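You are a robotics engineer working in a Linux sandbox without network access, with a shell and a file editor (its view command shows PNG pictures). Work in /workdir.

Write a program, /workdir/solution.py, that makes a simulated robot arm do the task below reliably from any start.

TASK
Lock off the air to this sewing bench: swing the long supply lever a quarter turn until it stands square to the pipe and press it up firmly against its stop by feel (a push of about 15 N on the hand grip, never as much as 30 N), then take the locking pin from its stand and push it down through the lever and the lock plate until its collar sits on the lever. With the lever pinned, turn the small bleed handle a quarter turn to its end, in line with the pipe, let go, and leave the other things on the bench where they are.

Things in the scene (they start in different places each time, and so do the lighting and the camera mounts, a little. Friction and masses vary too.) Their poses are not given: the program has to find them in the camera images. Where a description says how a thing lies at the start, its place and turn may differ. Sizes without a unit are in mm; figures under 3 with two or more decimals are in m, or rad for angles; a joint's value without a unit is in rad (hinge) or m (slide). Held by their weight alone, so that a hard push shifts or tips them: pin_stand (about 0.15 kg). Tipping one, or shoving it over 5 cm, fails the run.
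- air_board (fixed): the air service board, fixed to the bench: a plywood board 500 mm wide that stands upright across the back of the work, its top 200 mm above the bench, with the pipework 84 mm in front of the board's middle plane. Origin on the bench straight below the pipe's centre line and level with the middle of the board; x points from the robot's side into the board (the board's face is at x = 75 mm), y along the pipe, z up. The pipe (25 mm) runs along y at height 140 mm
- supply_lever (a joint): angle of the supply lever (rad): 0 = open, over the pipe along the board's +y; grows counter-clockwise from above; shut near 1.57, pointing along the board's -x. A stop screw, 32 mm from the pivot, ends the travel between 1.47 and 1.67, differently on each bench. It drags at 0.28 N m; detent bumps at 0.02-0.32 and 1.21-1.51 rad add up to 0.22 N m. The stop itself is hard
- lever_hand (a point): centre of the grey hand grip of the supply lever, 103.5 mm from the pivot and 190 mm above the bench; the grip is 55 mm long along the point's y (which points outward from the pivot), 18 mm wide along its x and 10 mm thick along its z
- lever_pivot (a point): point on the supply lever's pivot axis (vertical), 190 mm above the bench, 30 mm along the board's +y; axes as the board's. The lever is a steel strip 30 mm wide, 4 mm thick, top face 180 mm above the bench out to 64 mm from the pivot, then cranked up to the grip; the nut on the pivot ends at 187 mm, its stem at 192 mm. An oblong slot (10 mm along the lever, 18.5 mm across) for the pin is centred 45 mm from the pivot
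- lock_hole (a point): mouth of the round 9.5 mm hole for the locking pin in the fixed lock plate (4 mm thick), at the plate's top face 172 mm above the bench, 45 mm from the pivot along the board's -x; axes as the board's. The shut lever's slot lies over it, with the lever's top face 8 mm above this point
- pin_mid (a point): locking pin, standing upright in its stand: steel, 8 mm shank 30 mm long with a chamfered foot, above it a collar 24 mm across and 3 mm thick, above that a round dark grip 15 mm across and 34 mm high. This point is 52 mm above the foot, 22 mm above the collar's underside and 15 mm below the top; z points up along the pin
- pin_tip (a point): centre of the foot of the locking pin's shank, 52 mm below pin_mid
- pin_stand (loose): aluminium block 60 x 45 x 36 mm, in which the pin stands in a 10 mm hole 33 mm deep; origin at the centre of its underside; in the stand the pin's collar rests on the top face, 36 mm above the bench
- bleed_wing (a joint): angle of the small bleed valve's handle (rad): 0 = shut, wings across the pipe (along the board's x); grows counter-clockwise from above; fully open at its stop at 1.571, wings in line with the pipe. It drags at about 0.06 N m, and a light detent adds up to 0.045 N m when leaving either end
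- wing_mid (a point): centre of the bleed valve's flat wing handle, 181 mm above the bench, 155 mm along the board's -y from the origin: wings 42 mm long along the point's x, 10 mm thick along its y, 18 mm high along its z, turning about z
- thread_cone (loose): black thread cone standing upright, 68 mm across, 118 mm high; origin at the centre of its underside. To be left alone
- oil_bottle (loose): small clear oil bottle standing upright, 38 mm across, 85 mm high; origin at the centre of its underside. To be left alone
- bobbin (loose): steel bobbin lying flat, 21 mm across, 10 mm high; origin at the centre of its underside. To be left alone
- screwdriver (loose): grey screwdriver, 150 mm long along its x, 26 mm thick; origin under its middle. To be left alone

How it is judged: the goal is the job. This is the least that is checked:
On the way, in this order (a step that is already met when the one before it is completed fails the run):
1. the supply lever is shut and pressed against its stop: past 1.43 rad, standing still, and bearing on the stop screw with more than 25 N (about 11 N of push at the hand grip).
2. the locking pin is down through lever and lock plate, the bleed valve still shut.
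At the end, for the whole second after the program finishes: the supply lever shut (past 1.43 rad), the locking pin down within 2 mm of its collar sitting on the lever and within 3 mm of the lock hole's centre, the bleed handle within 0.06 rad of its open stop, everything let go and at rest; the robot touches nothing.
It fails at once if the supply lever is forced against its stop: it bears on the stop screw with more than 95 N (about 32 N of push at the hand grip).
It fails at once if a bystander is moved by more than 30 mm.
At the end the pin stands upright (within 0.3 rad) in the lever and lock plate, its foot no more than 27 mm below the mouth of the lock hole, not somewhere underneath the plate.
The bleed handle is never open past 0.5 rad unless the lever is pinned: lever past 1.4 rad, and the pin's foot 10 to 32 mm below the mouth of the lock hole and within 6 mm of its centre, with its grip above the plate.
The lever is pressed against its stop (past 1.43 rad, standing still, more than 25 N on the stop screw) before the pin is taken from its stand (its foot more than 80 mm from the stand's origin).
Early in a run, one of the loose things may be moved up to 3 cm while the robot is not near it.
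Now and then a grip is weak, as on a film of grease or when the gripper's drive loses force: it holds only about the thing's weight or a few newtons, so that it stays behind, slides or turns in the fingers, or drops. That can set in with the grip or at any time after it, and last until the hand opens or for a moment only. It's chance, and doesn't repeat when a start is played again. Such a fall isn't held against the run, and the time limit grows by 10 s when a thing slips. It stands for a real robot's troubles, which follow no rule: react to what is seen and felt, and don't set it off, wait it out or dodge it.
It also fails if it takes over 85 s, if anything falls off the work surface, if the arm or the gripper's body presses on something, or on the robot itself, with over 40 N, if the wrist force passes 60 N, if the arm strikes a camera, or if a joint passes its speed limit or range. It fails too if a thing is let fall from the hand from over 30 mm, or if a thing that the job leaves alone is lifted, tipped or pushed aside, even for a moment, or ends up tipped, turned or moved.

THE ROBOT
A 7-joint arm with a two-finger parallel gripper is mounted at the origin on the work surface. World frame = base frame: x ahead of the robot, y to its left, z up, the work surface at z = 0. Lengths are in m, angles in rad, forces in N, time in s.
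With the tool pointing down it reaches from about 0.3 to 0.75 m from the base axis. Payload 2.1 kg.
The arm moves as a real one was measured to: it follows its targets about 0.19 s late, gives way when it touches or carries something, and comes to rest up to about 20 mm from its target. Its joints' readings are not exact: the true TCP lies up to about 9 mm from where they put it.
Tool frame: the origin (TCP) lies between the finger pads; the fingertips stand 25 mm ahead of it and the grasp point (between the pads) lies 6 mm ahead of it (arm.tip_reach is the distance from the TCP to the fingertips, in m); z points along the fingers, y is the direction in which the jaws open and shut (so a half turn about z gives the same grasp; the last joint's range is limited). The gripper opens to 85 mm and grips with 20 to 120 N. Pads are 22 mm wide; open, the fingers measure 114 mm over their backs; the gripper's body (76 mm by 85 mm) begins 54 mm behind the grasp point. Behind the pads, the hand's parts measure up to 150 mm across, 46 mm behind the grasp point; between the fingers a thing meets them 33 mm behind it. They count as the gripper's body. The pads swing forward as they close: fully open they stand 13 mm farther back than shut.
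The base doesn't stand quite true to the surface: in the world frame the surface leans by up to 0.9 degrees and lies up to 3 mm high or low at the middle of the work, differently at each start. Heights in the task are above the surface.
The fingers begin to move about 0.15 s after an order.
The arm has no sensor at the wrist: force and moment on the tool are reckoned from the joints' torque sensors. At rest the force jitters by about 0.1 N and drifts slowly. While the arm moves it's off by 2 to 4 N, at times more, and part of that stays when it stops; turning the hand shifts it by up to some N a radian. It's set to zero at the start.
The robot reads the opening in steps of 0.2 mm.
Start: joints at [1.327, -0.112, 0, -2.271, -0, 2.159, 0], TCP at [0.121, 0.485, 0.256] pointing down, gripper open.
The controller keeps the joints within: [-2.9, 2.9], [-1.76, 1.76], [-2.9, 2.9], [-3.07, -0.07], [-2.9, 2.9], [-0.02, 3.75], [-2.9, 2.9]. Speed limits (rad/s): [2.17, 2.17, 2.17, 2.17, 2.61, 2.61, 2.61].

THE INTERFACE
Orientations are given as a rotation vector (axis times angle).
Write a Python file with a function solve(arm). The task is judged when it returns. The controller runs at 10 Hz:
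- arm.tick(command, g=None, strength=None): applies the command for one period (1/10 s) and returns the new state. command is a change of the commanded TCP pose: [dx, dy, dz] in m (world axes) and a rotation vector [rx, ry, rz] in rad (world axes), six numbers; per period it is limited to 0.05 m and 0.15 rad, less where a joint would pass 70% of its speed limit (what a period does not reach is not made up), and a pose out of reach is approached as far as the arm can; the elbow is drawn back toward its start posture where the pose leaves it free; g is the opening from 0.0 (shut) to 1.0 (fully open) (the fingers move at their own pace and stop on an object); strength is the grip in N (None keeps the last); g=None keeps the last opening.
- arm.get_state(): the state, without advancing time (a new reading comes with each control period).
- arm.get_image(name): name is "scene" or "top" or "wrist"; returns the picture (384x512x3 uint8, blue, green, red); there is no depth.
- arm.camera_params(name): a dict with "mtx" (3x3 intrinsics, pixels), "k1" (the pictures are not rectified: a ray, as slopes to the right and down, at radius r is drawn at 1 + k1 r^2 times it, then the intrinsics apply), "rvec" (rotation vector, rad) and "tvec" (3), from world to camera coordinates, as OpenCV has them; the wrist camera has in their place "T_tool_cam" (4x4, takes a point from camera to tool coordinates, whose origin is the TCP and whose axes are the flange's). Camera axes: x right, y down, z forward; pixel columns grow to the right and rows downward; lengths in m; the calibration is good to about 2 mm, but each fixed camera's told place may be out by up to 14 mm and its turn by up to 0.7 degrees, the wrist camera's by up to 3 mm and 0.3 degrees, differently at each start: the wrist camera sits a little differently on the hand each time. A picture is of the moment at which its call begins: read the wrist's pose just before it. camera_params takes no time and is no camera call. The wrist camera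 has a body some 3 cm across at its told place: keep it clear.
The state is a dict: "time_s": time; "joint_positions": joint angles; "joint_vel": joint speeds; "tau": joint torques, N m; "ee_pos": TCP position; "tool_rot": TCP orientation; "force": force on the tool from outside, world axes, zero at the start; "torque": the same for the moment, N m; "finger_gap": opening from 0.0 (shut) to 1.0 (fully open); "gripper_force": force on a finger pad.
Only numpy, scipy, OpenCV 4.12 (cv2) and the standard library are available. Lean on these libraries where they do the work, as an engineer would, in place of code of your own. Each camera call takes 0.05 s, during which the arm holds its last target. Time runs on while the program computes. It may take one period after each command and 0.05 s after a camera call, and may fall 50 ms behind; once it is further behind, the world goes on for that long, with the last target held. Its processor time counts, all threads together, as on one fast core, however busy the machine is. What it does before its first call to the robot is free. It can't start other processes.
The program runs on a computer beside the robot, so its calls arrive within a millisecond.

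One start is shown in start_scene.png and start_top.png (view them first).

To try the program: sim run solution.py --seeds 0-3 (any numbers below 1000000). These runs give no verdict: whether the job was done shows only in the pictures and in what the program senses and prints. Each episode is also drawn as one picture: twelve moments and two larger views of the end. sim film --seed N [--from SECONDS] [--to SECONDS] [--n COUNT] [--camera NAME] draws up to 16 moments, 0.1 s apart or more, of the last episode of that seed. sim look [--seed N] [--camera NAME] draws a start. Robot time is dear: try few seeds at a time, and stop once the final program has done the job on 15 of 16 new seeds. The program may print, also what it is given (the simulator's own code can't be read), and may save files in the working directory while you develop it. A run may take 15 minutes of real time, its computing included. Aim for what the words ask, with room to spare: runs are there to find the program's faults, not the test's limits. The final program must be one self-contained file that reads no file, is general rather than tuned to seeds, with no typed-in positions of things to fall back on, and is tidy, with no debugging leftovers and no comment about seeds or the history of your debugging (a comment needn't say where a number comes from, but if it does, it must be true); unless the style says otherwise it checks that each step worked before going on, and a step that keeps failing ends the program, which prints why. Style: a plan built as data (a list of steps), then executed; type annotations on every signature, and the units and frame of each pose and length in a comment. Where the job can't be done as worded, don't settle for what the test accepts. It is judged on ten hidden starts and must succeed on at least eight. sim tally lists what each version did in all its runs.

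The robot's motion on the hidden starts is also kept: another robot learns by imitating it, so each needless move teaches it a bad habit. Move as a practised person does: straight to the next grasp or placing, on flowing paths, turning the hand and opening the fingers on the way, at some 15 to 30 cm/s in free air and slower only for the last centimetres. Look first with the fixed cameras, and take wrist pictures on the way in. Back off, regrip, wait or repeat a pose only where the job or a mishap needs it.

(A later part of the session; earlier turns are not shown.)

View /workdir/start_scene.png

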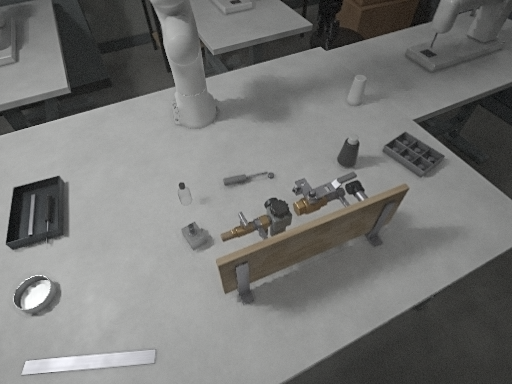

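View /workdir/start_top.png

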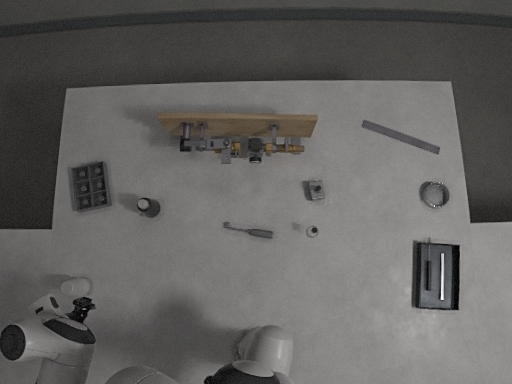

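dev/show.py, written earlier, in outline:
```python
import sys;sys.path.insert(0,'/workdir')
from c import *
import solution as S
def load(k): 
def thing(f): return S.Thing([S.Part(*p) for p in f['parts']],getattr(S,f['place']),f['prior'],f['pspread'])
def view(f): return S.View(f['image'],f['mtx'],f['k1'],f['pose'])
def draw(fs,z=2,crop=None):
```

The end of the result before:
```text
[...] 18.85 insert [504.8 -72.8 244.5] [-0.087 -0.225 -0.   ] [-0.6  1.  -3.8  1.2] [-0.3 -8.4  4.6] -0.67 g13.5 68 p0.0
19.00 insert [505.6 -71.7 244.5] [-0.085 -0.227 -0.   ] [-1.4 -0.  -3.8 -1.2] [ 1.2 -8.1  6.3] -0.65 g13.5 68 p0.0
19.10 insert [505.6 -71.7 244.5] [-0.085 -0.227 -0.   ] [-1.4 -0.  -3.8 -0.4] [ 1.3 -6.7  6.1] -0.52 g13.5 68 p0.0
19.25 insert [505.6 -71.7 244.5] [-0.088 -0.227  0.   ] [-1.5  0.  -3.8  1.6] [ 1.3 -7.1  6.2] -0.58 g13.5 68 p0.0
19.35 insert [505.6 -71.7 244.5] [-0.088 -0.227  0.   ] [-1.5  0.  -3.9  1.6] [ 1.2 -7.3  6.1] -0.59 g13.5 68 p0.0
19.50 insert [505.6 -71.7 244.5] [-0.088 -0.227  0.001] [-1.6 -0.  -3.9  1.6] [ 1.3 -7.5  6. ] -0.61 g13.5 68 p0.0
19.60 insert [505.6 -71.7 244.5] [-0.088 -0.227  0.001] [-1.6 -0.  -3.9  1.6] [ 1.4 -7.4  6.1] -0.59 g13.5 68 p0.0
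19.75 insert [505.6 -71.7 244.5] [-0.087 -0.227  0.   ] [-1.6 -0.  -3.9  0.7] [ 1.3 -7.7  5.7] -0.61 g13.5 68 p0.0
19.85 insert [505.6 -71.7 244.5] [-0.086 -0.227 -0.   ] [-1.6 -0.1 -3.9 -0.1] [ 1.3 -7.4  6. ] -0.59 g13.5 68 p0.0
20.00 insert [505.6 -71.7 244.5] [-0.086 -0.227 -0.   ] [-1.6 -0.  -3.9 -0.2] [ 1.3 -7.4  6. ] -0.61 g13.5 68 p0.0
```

```bash
cd /workdir/dev; python3 show.py 9132 t 10 14.5|cut -c1-140; python3 show.py 9132 f 9 12.1 | cut -c1-150; cat > t25.py <<'E'
from show import *
d=load('9132');F=[f for f in d['fits'] if f['place']=='place_held_pin']
sel=[F[0],F[1],F[2],F[7],F[8],F[14]]
ims=[draw([f],5,(120,170,270,350)) for f in sel[:3]+sel[3:]]
raw=[cv2.resize(cv2.convertScaleAbs(f['image'][170:350,120:270],alpha=1.8),None,fx=5,fy=5,interpolation=cv2.INTER_CUBIC) for f in (sel[0],sel[-1])]
mont([raw[0],ims[0],ims[1],raw[1],ims[3],ims[5]],3)
E
python3 t25.py
```

View /tmp/a.png

```text
10.00 take_p [ 471.3 -179.   143.6] [-0.09  -0.133  0.005] [ -4.3   1.3 -28.1   1. ] [-0.2 -9.2  0.1] -0.78 g44.9 0 p0.0
10.10 take_p [ 469.  -177.   128.8] [-0.091 -0.161  0.008] [ -2.7   0.1 -22.6   2.2] [ 1.2 -8.1  1.3] -0.66 g44.9 0 p0.0
10.25 take_p [ 465.6 -174.1  109.9] [-0.089 -0.186  0.007] [  0.5  -1.2 -19.    0.1] [ 0.2 -7.6  1. ] -0.62 g44.9 0 p0.0
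10.35 take_p [ 464.9 -172.7  101.1] [-0.09  -0.196  0.007] [  1.4  -2.2 -18.8   1.2] [ 0.8 -8.8  2. ] -0.72 g44.9 0 p0.0
10.50 take_p [ 464.8 -172.8   88.4] [-0.089 -0.201  0.004] [  1.9  -1.6 -16.4   0.6] [ 1.4 -8.3  1.1] -0.69 g44.9 0 p0.0
10.60 take_p [ 464.2 -173.1   80.9] [-0.09  -0.2    0.003] [  2.6  -1.2 -10.7   1.5] [ 1.3 -8.8  0.2] -0.72 g44.9 0 p0.0
10.75 take_p [ 463.5 -172.7   71.9] [-0.09  -0.197  0.001] [ 3.3 -1.5 -2.6  1. ] [ 0.3 -7.8  1.4] -0.63 g44.9 0 p0.0
10.85 take_p [ 463.8 -172.7   69.2] [-0.089 -0.195 -0.   ] [ 3.  -1.5  0.1  0.2] [ 0.7 -7.8  0.7] -0.65 g44.9 0 p0.0
11.00 take_p [ 466.  -173.2   69.7] [-0.089 -0.198 -0.   ] [ 0.8 -1.  -0.4  0. ] [ 0.9 -9.   1.7] -0.74 g44.9 0 p0.0
11.10 take_p [ 466.7 -173.5   70.1] [-0.089 -0.2    0.   ] [ 0.1 -0.7 -0.8  0.9] [ 1.  -8.7  1.4] -0.71 g44.9 0 p0.0
11.20 take_p [ 466.6 -173.7   70.1] [-0.091 -0.2    0.001] [ 0.2 -0.5 -0.8  2. ] [ 1.5 -9.   1. ] -0.73 g39.1 0 p0.0
11.30 take_p [ 466.6 -173.7   70.1] [-0.091 -0.2    0.001] [ 0.2 -0.6 -0.8  2. ] [ 1.6 -9.3  1.2] -0.77 g24.3 0 p0.0
11.40 take_p [ 468.6 -174.3   72.9] [-0.09  -0.207 -0.   ] [-1.8  0.  -3.6  1.7] [ 1.5 -9.   2.2] -0.70 g13.5 67 p0.0
11.50 take_p [ 468.5 -174.2   72.8] [-0.091 -0.207  0.001] [-1.7 -0.1 -3.5  2.5] [ 1.  -8.6  0.6] -0.68 g13.5 67 p0.0
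11.60 carry_ [ 467.9 -174.4   71.9] [-0.09  -0.205  0.001] [-1.1  0.1 -1.1  1.9] [ 0.9 -8.5  5.3] -0.69 g13.5 68 p0.0
11.70 carry_ [ 468.  -174.4   72. ] [-0.089 -0.205  0.001] [-1.2  0.2  2.3  0.5] [ 0.9 -8.9  1.5] -0.71 g13.5 67 p0.0
11.80 carry_ [ 467.7 -174.6   72.1] [-0.088 -0.203 -0.   ] [-0.9  0.4  8.7 -0.5] [ 1.  -7.8 -0.7] -0.61 g13.5 67 p0.0
11.90 carry_ [ 467.3 -174.7   73.6] [-0.088 -0.199 -0.001] [-0.4  0.4 18.5 -0.5] [ 1.  -8.6 -0.4] -0.69 g13.5 67 p0.0
12.00 carry_ [ 467.3 -174.2   78.5] [-0.088 -0.196  0.   ] [-1.8  0.1 29.6 -0.6] [ 0.9 -8.2 -0.2] -0.68 g13.5 67 p0.0
12.15 carry_ [ 468.2 -173.2   94.7] [-0.088 -0.195  0.004] [-7.5 -0.5 47.5 -0.8] [ 1.3 -8.3 -0.4] -0.66 g13.5 67 p0.0
12.25 carry_ [ 467.2 -172.7  110.7] [-0.086 -0.19   0.006] [-11.   -0.6  56.2  -2.3] [ 1.6 -7.4 -1.5] -0.60 g13.5 67 p0.0
12.35 carry_ [ 464.8 -172.4  134.3] [-0.086 -0.186  0.009] [-12.8  -0.6  53.6  -2.3] [ 0.7 -8.3 -0.5] -0.67 g13.5 67 p0.0
12.50 carry_ [ 459.5 -172.8  174.7] [-0.088 -0.192  0.011] [-5.5 10.8 38.7 -0.7] [ 0.2 -8.8  1.4] -0.68 g13.5 67 p0.0
12.60 carry_ [ 456.4 -169.7  196.8] [-0.089 -0.198  0.012] [ 2.7 19.7 31.1  0.9] [ 0.5 -9.5  0.5] -0.70 g13.5 67 p0.0
12.70 carry_ [ 456.  -160.1  215.4] [-0.09  -0.203  0.012] [11.5 26.7 26.4  1.8] [ 0.2 -9.8  0. ] -0.76 g13.5 67 p0.0
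12.85 carry_ [ 463.6 -138.   237.9] [-0.088 -0.215  0.009] [14.8 25.5 20.2 -0.5] [ 0.6 -7.3  1.4] -0.61 g13.5 67 p0.0
12.95 carry_ [ 471.  -123.1  249. ] [-0.087 -0.22   0.008] [15.7 25.3 16.1 -1.6] [ 1.  -8.6  0.4] -0.68 g13.5 67 p0.0
13.10 carry_ [483.9 -99.8 263.1] [-0.085 -0.228  0.006] [12.4 17.9  6.6 -1. ] [ 1.2 -7.8  1.4] -0.65 g13.5 67 p0.0
13.20 carry_ [490.1 -87.8 268.7] [-0.084 -0.233  0.005] [10.7 12.8 -0.2 -0.7] [-0.1 -7.8  0.2] -0.64 g13.5 67 p0.0
13.35 carry_ [496.5 -74.  270.4] [-0.082 -0.235  0.002] [ 7.2  3.5 -8.4 -0.4] [ 0.9 -8.2  0.9] -0.68 g13.5 67 p0.0
13.45 carry_ [498.8 -69.6 267.5] [-0.08  -0.235  0.001] [  4.8  -1.4 -12.   -2.1] [ 0.7 -8.1  1.5] -0.68 g13.5 67 p0.0
13.60 carry_ [501.8 -69.2 259.8] [-0.078 -0.235  0.001] [  1.4  -2.6 -12.8  -3.6] [-0.2 -7.3  0.2] -0.58 g13.5 67 p0.0
13.70 insert [502.5 -70.8 253.4] [-0.081 -0.234  0.001] [ 0.6 -1.4 -9.2 -1. ] [ 1.4 -7.9  1. ] -0.61 g13.5 67 p0.0
13.85 insert [501.8 -72.3 244.4] [-0.084 -0.232  0.002] [ 1.  -0.2 -2.4  2.3] [ 0.7 -8.5  1.4] -0.67 g13.5 68 p0.0
13.95 insert [502.8 -72.6 244.4] [-0.084 -0.236  0.001] [-0.   0.1 -2.9  2. ] [ 1.2 -8.3  2.9] -0.66 g13.5 68 p0.0
14.10 insert [503.  -72.3 244.6] [-0.08  -0.237 -0.001] [-0.4 -0.1 -3.4 -2. ] [ 1.1 -8.9  1.2] -0.71 g13.5 67 p0.0
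14.20 insert [503.  -71.9 244.4] [-0.08  -0.237 -0.001] [-0.4 -0.3 -3.2 -2.8] [ 0.3 -9.   3.8] -0.72 g13.5 68 p0.0
14.35 insert [503.2 -72.6 244.4] [-0.082 -0.239  0.   ] [-0.6  0.6 -3.1 -1. ] [ 0.2 -9.1  3.8] -0.71 g13.5 68 p0.0
14.45 insert [503.3 -72.9 244.4] [-0.083 -0.24   0.   ] [-0.7  0.9 -3.1 -0.1] [ 0.1 -9.2  4.4] -0.72 g13.5 68 p0.0
9.10 stand [ 475.4 -179.7   10.4  304.1    0.1    0.2] 0.68 115 [0.59 0.66 1.6 ]
9.35 stand [ 474.3 -179.9    9.6  300.2    0.1    0.2] 0.69 112 [0.52 0.47 1.41]
9.60 stand [ 473.4 -179.2    8.7  297.9    0.1    0.3] 0.75 121 [0.47 0.33 1.29]
9.85 stand [ 473.9 -178.5    8.4  294.5    0.2    0.3] 0.56 151 [0.46 0.31 1.11]
9.85 stand [ 473.1 -176.3    8.2  300.2    0.2    0.4] 0.63 151 [0.45 0.27 1.1 ]
9.85 stand [ 473.1 -176.3    8.2  300.2    0.2    0.4] 0.66 152 [0.44 0.27 1.1 ]
10.10 stand [ 474.1 -174.9    8.5  296.9    0.3    0.3] 0.60 181 [0.44 0.23 0.77]
10.35 stand [ 474.9 -174.6    8.5  290.9    0.3    0.3] 0.47 192 [0.41 0.23 0.6 ]
10.35 stand [ 476.1 -173.9    8.8  293.3    0.3    0.2] 0.58 191 [0.45 0.2  0.63]
10.35 stand [ 477.9 -173.1    9.8  295.6    0.3    0.3] 0.48 188 [0.51 0.22 0.67]
10.60 stand [ 473.8 -174.6    8.7  295.4    0.3    0.3] 0.65 205 [0.4 0.2 0.5]
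10.60 stand [ 476.3 -173.3    9.3  296.7    0.3    0.2] 0.49 201 [0.47 0.19 0.54]
10.60 stand [ 475.5 -172.1    9.3  295.2    0.3    0.3] 0.60 203 [0.42 0.18 0.51]
10.85 stand [ 474.2 -174.8    9.   296.5    0.3    0.4] 0.51 192 [0.42 0.2  0.5 ]
10.85 stand [ 477.3 -172.8    9.5  297.4    0.3    0.2] 0.52 179 [0.5  0.2  0.54]
12.00 held_pin [   2.8    0.1   14.9 -206.8   -0.1] 0.57 80 [0.45 0.21 0.78]
12.00 held_pin [   3.6    0.1    3.6 -230.7   -0.4] 0.60 88 [0.9  0.34 1.57]
12.00 held_pin [  3.5   0.1   6.4 -39.7  -2.1] 0.68 74 [0.83 0.34 1.26]
12.00 held_pin [   3.7   -0.3   27.9 -407.1   -1.5] 0.52 87 [1.02 0.34 2.1 ]
```

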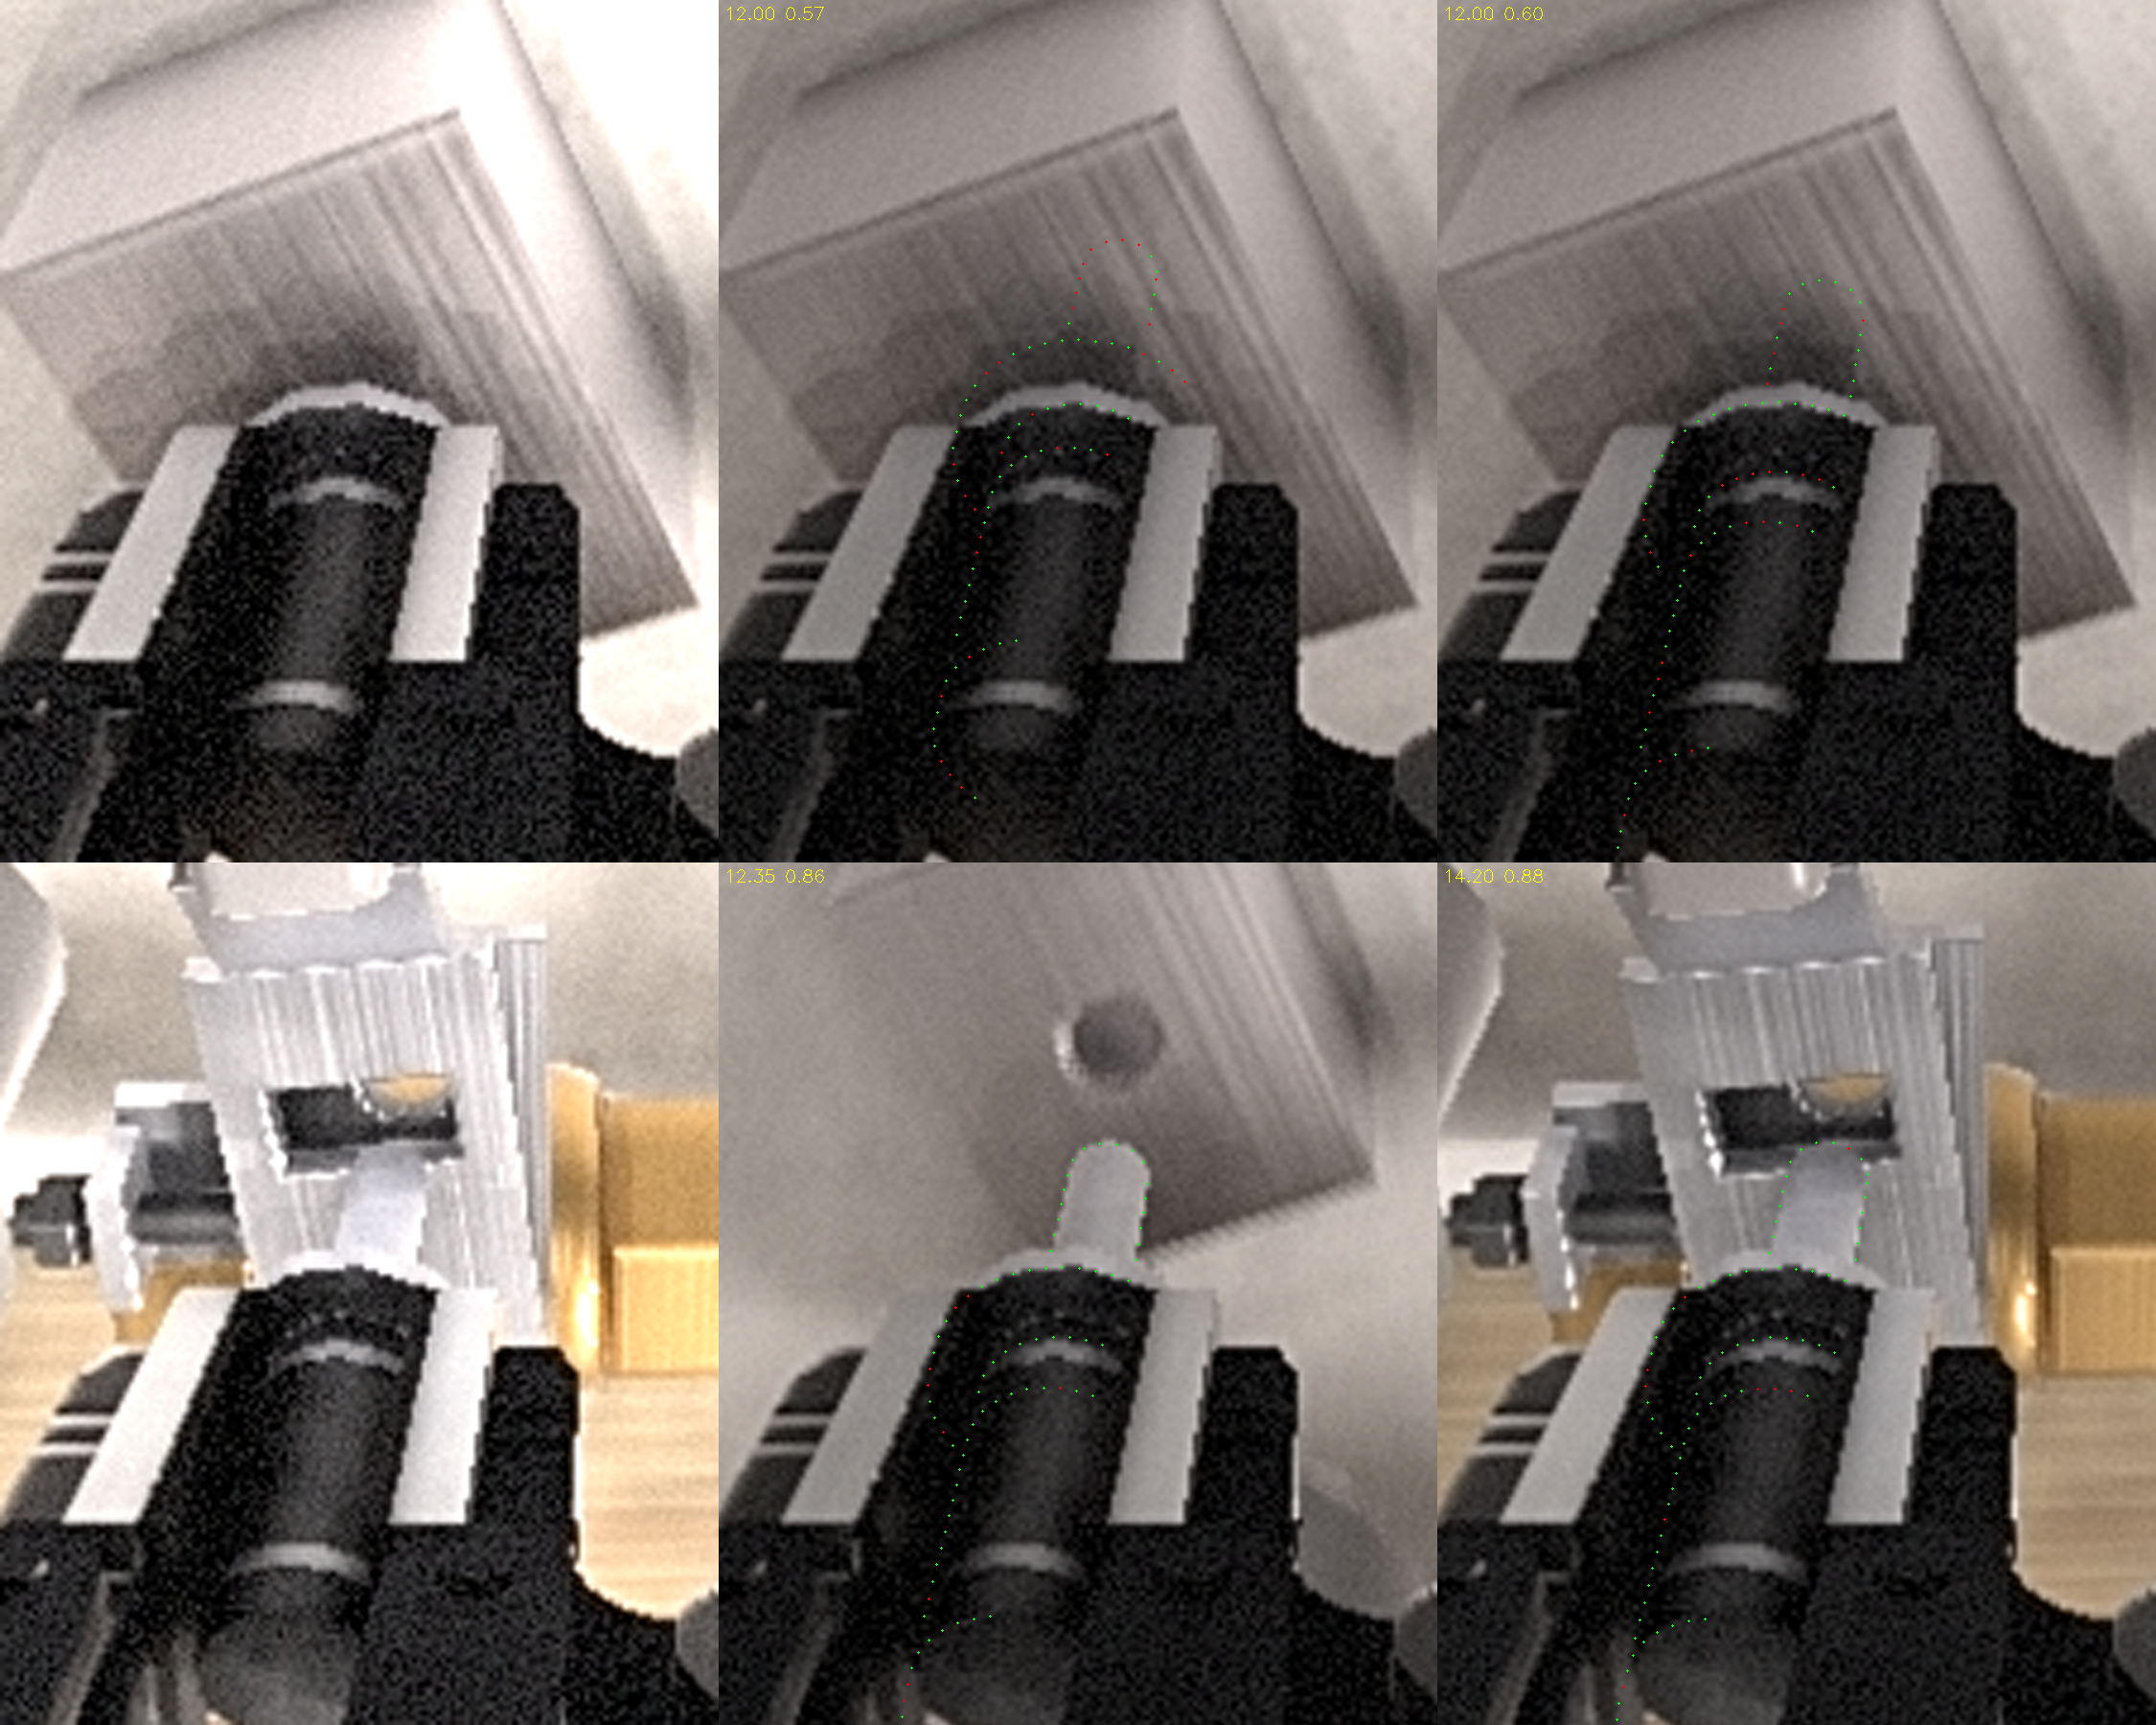

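```bash
cd /workdir/dev; cat > t26.py <<'E'
from show import *
for k in('9132','3478','3107','1126','1202','3208','3454'):
    d=load(k);f=[f for f in d['fits'] if f['place'] in('place_held_pin','place_stand')][-1];v=view(f);g=np.exp(v.light);c=g*v.warmth
    dg=np.diff(cv2.blur(g,(1,3)),axis=1);dc=np.diff(cv2.blur(c,(1,3)),axis=1);gg=g[:,1:];o=[]
    for lo,hi in((25,45),(45,70),(70,120),(120,170),(170,280)):
        m=(gg>lo)&(gg<hi);o.append('%.2f/%.2f'%(np.median(abs(dg[m]))/.675,np.median(abs(dc[m]))/.675))
    print(k,o)
ims=[]
for k in('9132','3107','1126','1202','3208','3454','4201','3525'):
    d=load(k);F=[f for f in d['fits'] if f['place']=='place_held_pin'];print(k,(F[0]['prior']*1e3).round(1),(F[-1]['state']*1e3).round(1),np.round([f['share'] for f in F[:14]],2))
    ims.append(draw([F[-1]],4,(120,170,270,350)))
mont(ims,4)
E
python3 t26.py
```

View /tmp/a.png

```text
9132 ['2.77/0.25', '2.86/0.27', '2.35/0.31', '1.40/0.23', '0.88/0.13']
3478 ['2.86/0.28', '2.15/0.22', '1.58/0.22', '1.10/0.15', '0.85/0.12']
3107 ['2.72/0.25', '2.36/0.24', '1.84/0.24', '1.42/0.16', '0.95/0.12']
1126 ['3.59/0.29', '2.07/0.24', '2.90/0.38', '1.34/0.22', '0.82/0.13']
1202 ['3.40/0.31', '2.21/0.24', '2.51/0.36', '1.39/0.24', '0.74/0.13']
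3208 ['2.68/0.24', '2.53/0.27', '2.51/0.28', '1.40/0.19', '0.89/0.13']
3454 ['2.57/0.26', '2.41/0.25', '2.09/0.29', '1.58/0.20', '0.95/0.13']
9132 [   2.6    0.    15.1 -206.7    0. ] [   3.3   -0.     2.1 -218.     6.6] [0.57 0.6  0.68 0.52 0.55 0.75 0.63 0.86 0.84 0.85 0.88 0.79 0.83 0.82]
3107 [ 0.4  0.  12.1 -0.7  0. ] [ 0.8  0.4 11.7 16.7 -3.2] [0.75 0.64 0.8  0.82 0.78 0.85 0.8  0.78 0.64 0.84 0.81]
1126 [-0.3  0.  12.4  0.1  0. ] [-0.4  0.5 11.8  7.4 -1.4] [0.6  0.54 0.78 0.85 0.85 0.67 0.62 0.74 0.79 0.86 0.86 0.86 0.86]
1202 [-0.5 -0.  12.2 -2.1  0. ] [-0.2  0.3 11.7 -5.  -0.4] [0.5  0.65 0.89 0.96 0.89 0.64 0.93 0.85 0.85 0.85 0.89 0.74 0.89 0.85]
3208 [-0.9  0.  13.8 -6.6  0. ] [-4.3  1.  10.4  2.8  9.6] [0.46 0.78 0.65 0.55 0.67 0.86 0.8  0.86 0.79 0.8  0.86 0.82 0.78 0.82]
3454 [ -2.2  -0.   12.2 -11.6   0. ] [-2.2  0.3 12.5  0.9  2.8] [0.59 0.54 0.59 0.32 0.66 0.92 0.74 0.72 0.83 0.85 0.94 0.84 0.87 0.84]
4201 [ 1.5 -0.  11.9 -0.5  0. ] [-0.4  0.5  8.3  3.8  0.8] [0.66 0.56 0.69 0.58 0.61 0.83 0.8  0.9  0.8  0.83 0.92 0.85 0.87 0.88]
3525 [-0.3 -0.  11.8 -2.7  0. ] [-0.5  0.5 11.1 13.8  2.9] [0.74 0.72 0.79 0.77 0.85 0.88 0.79 0.73 0.74 0.76 0.79 0.79 0.76 0.74]
```

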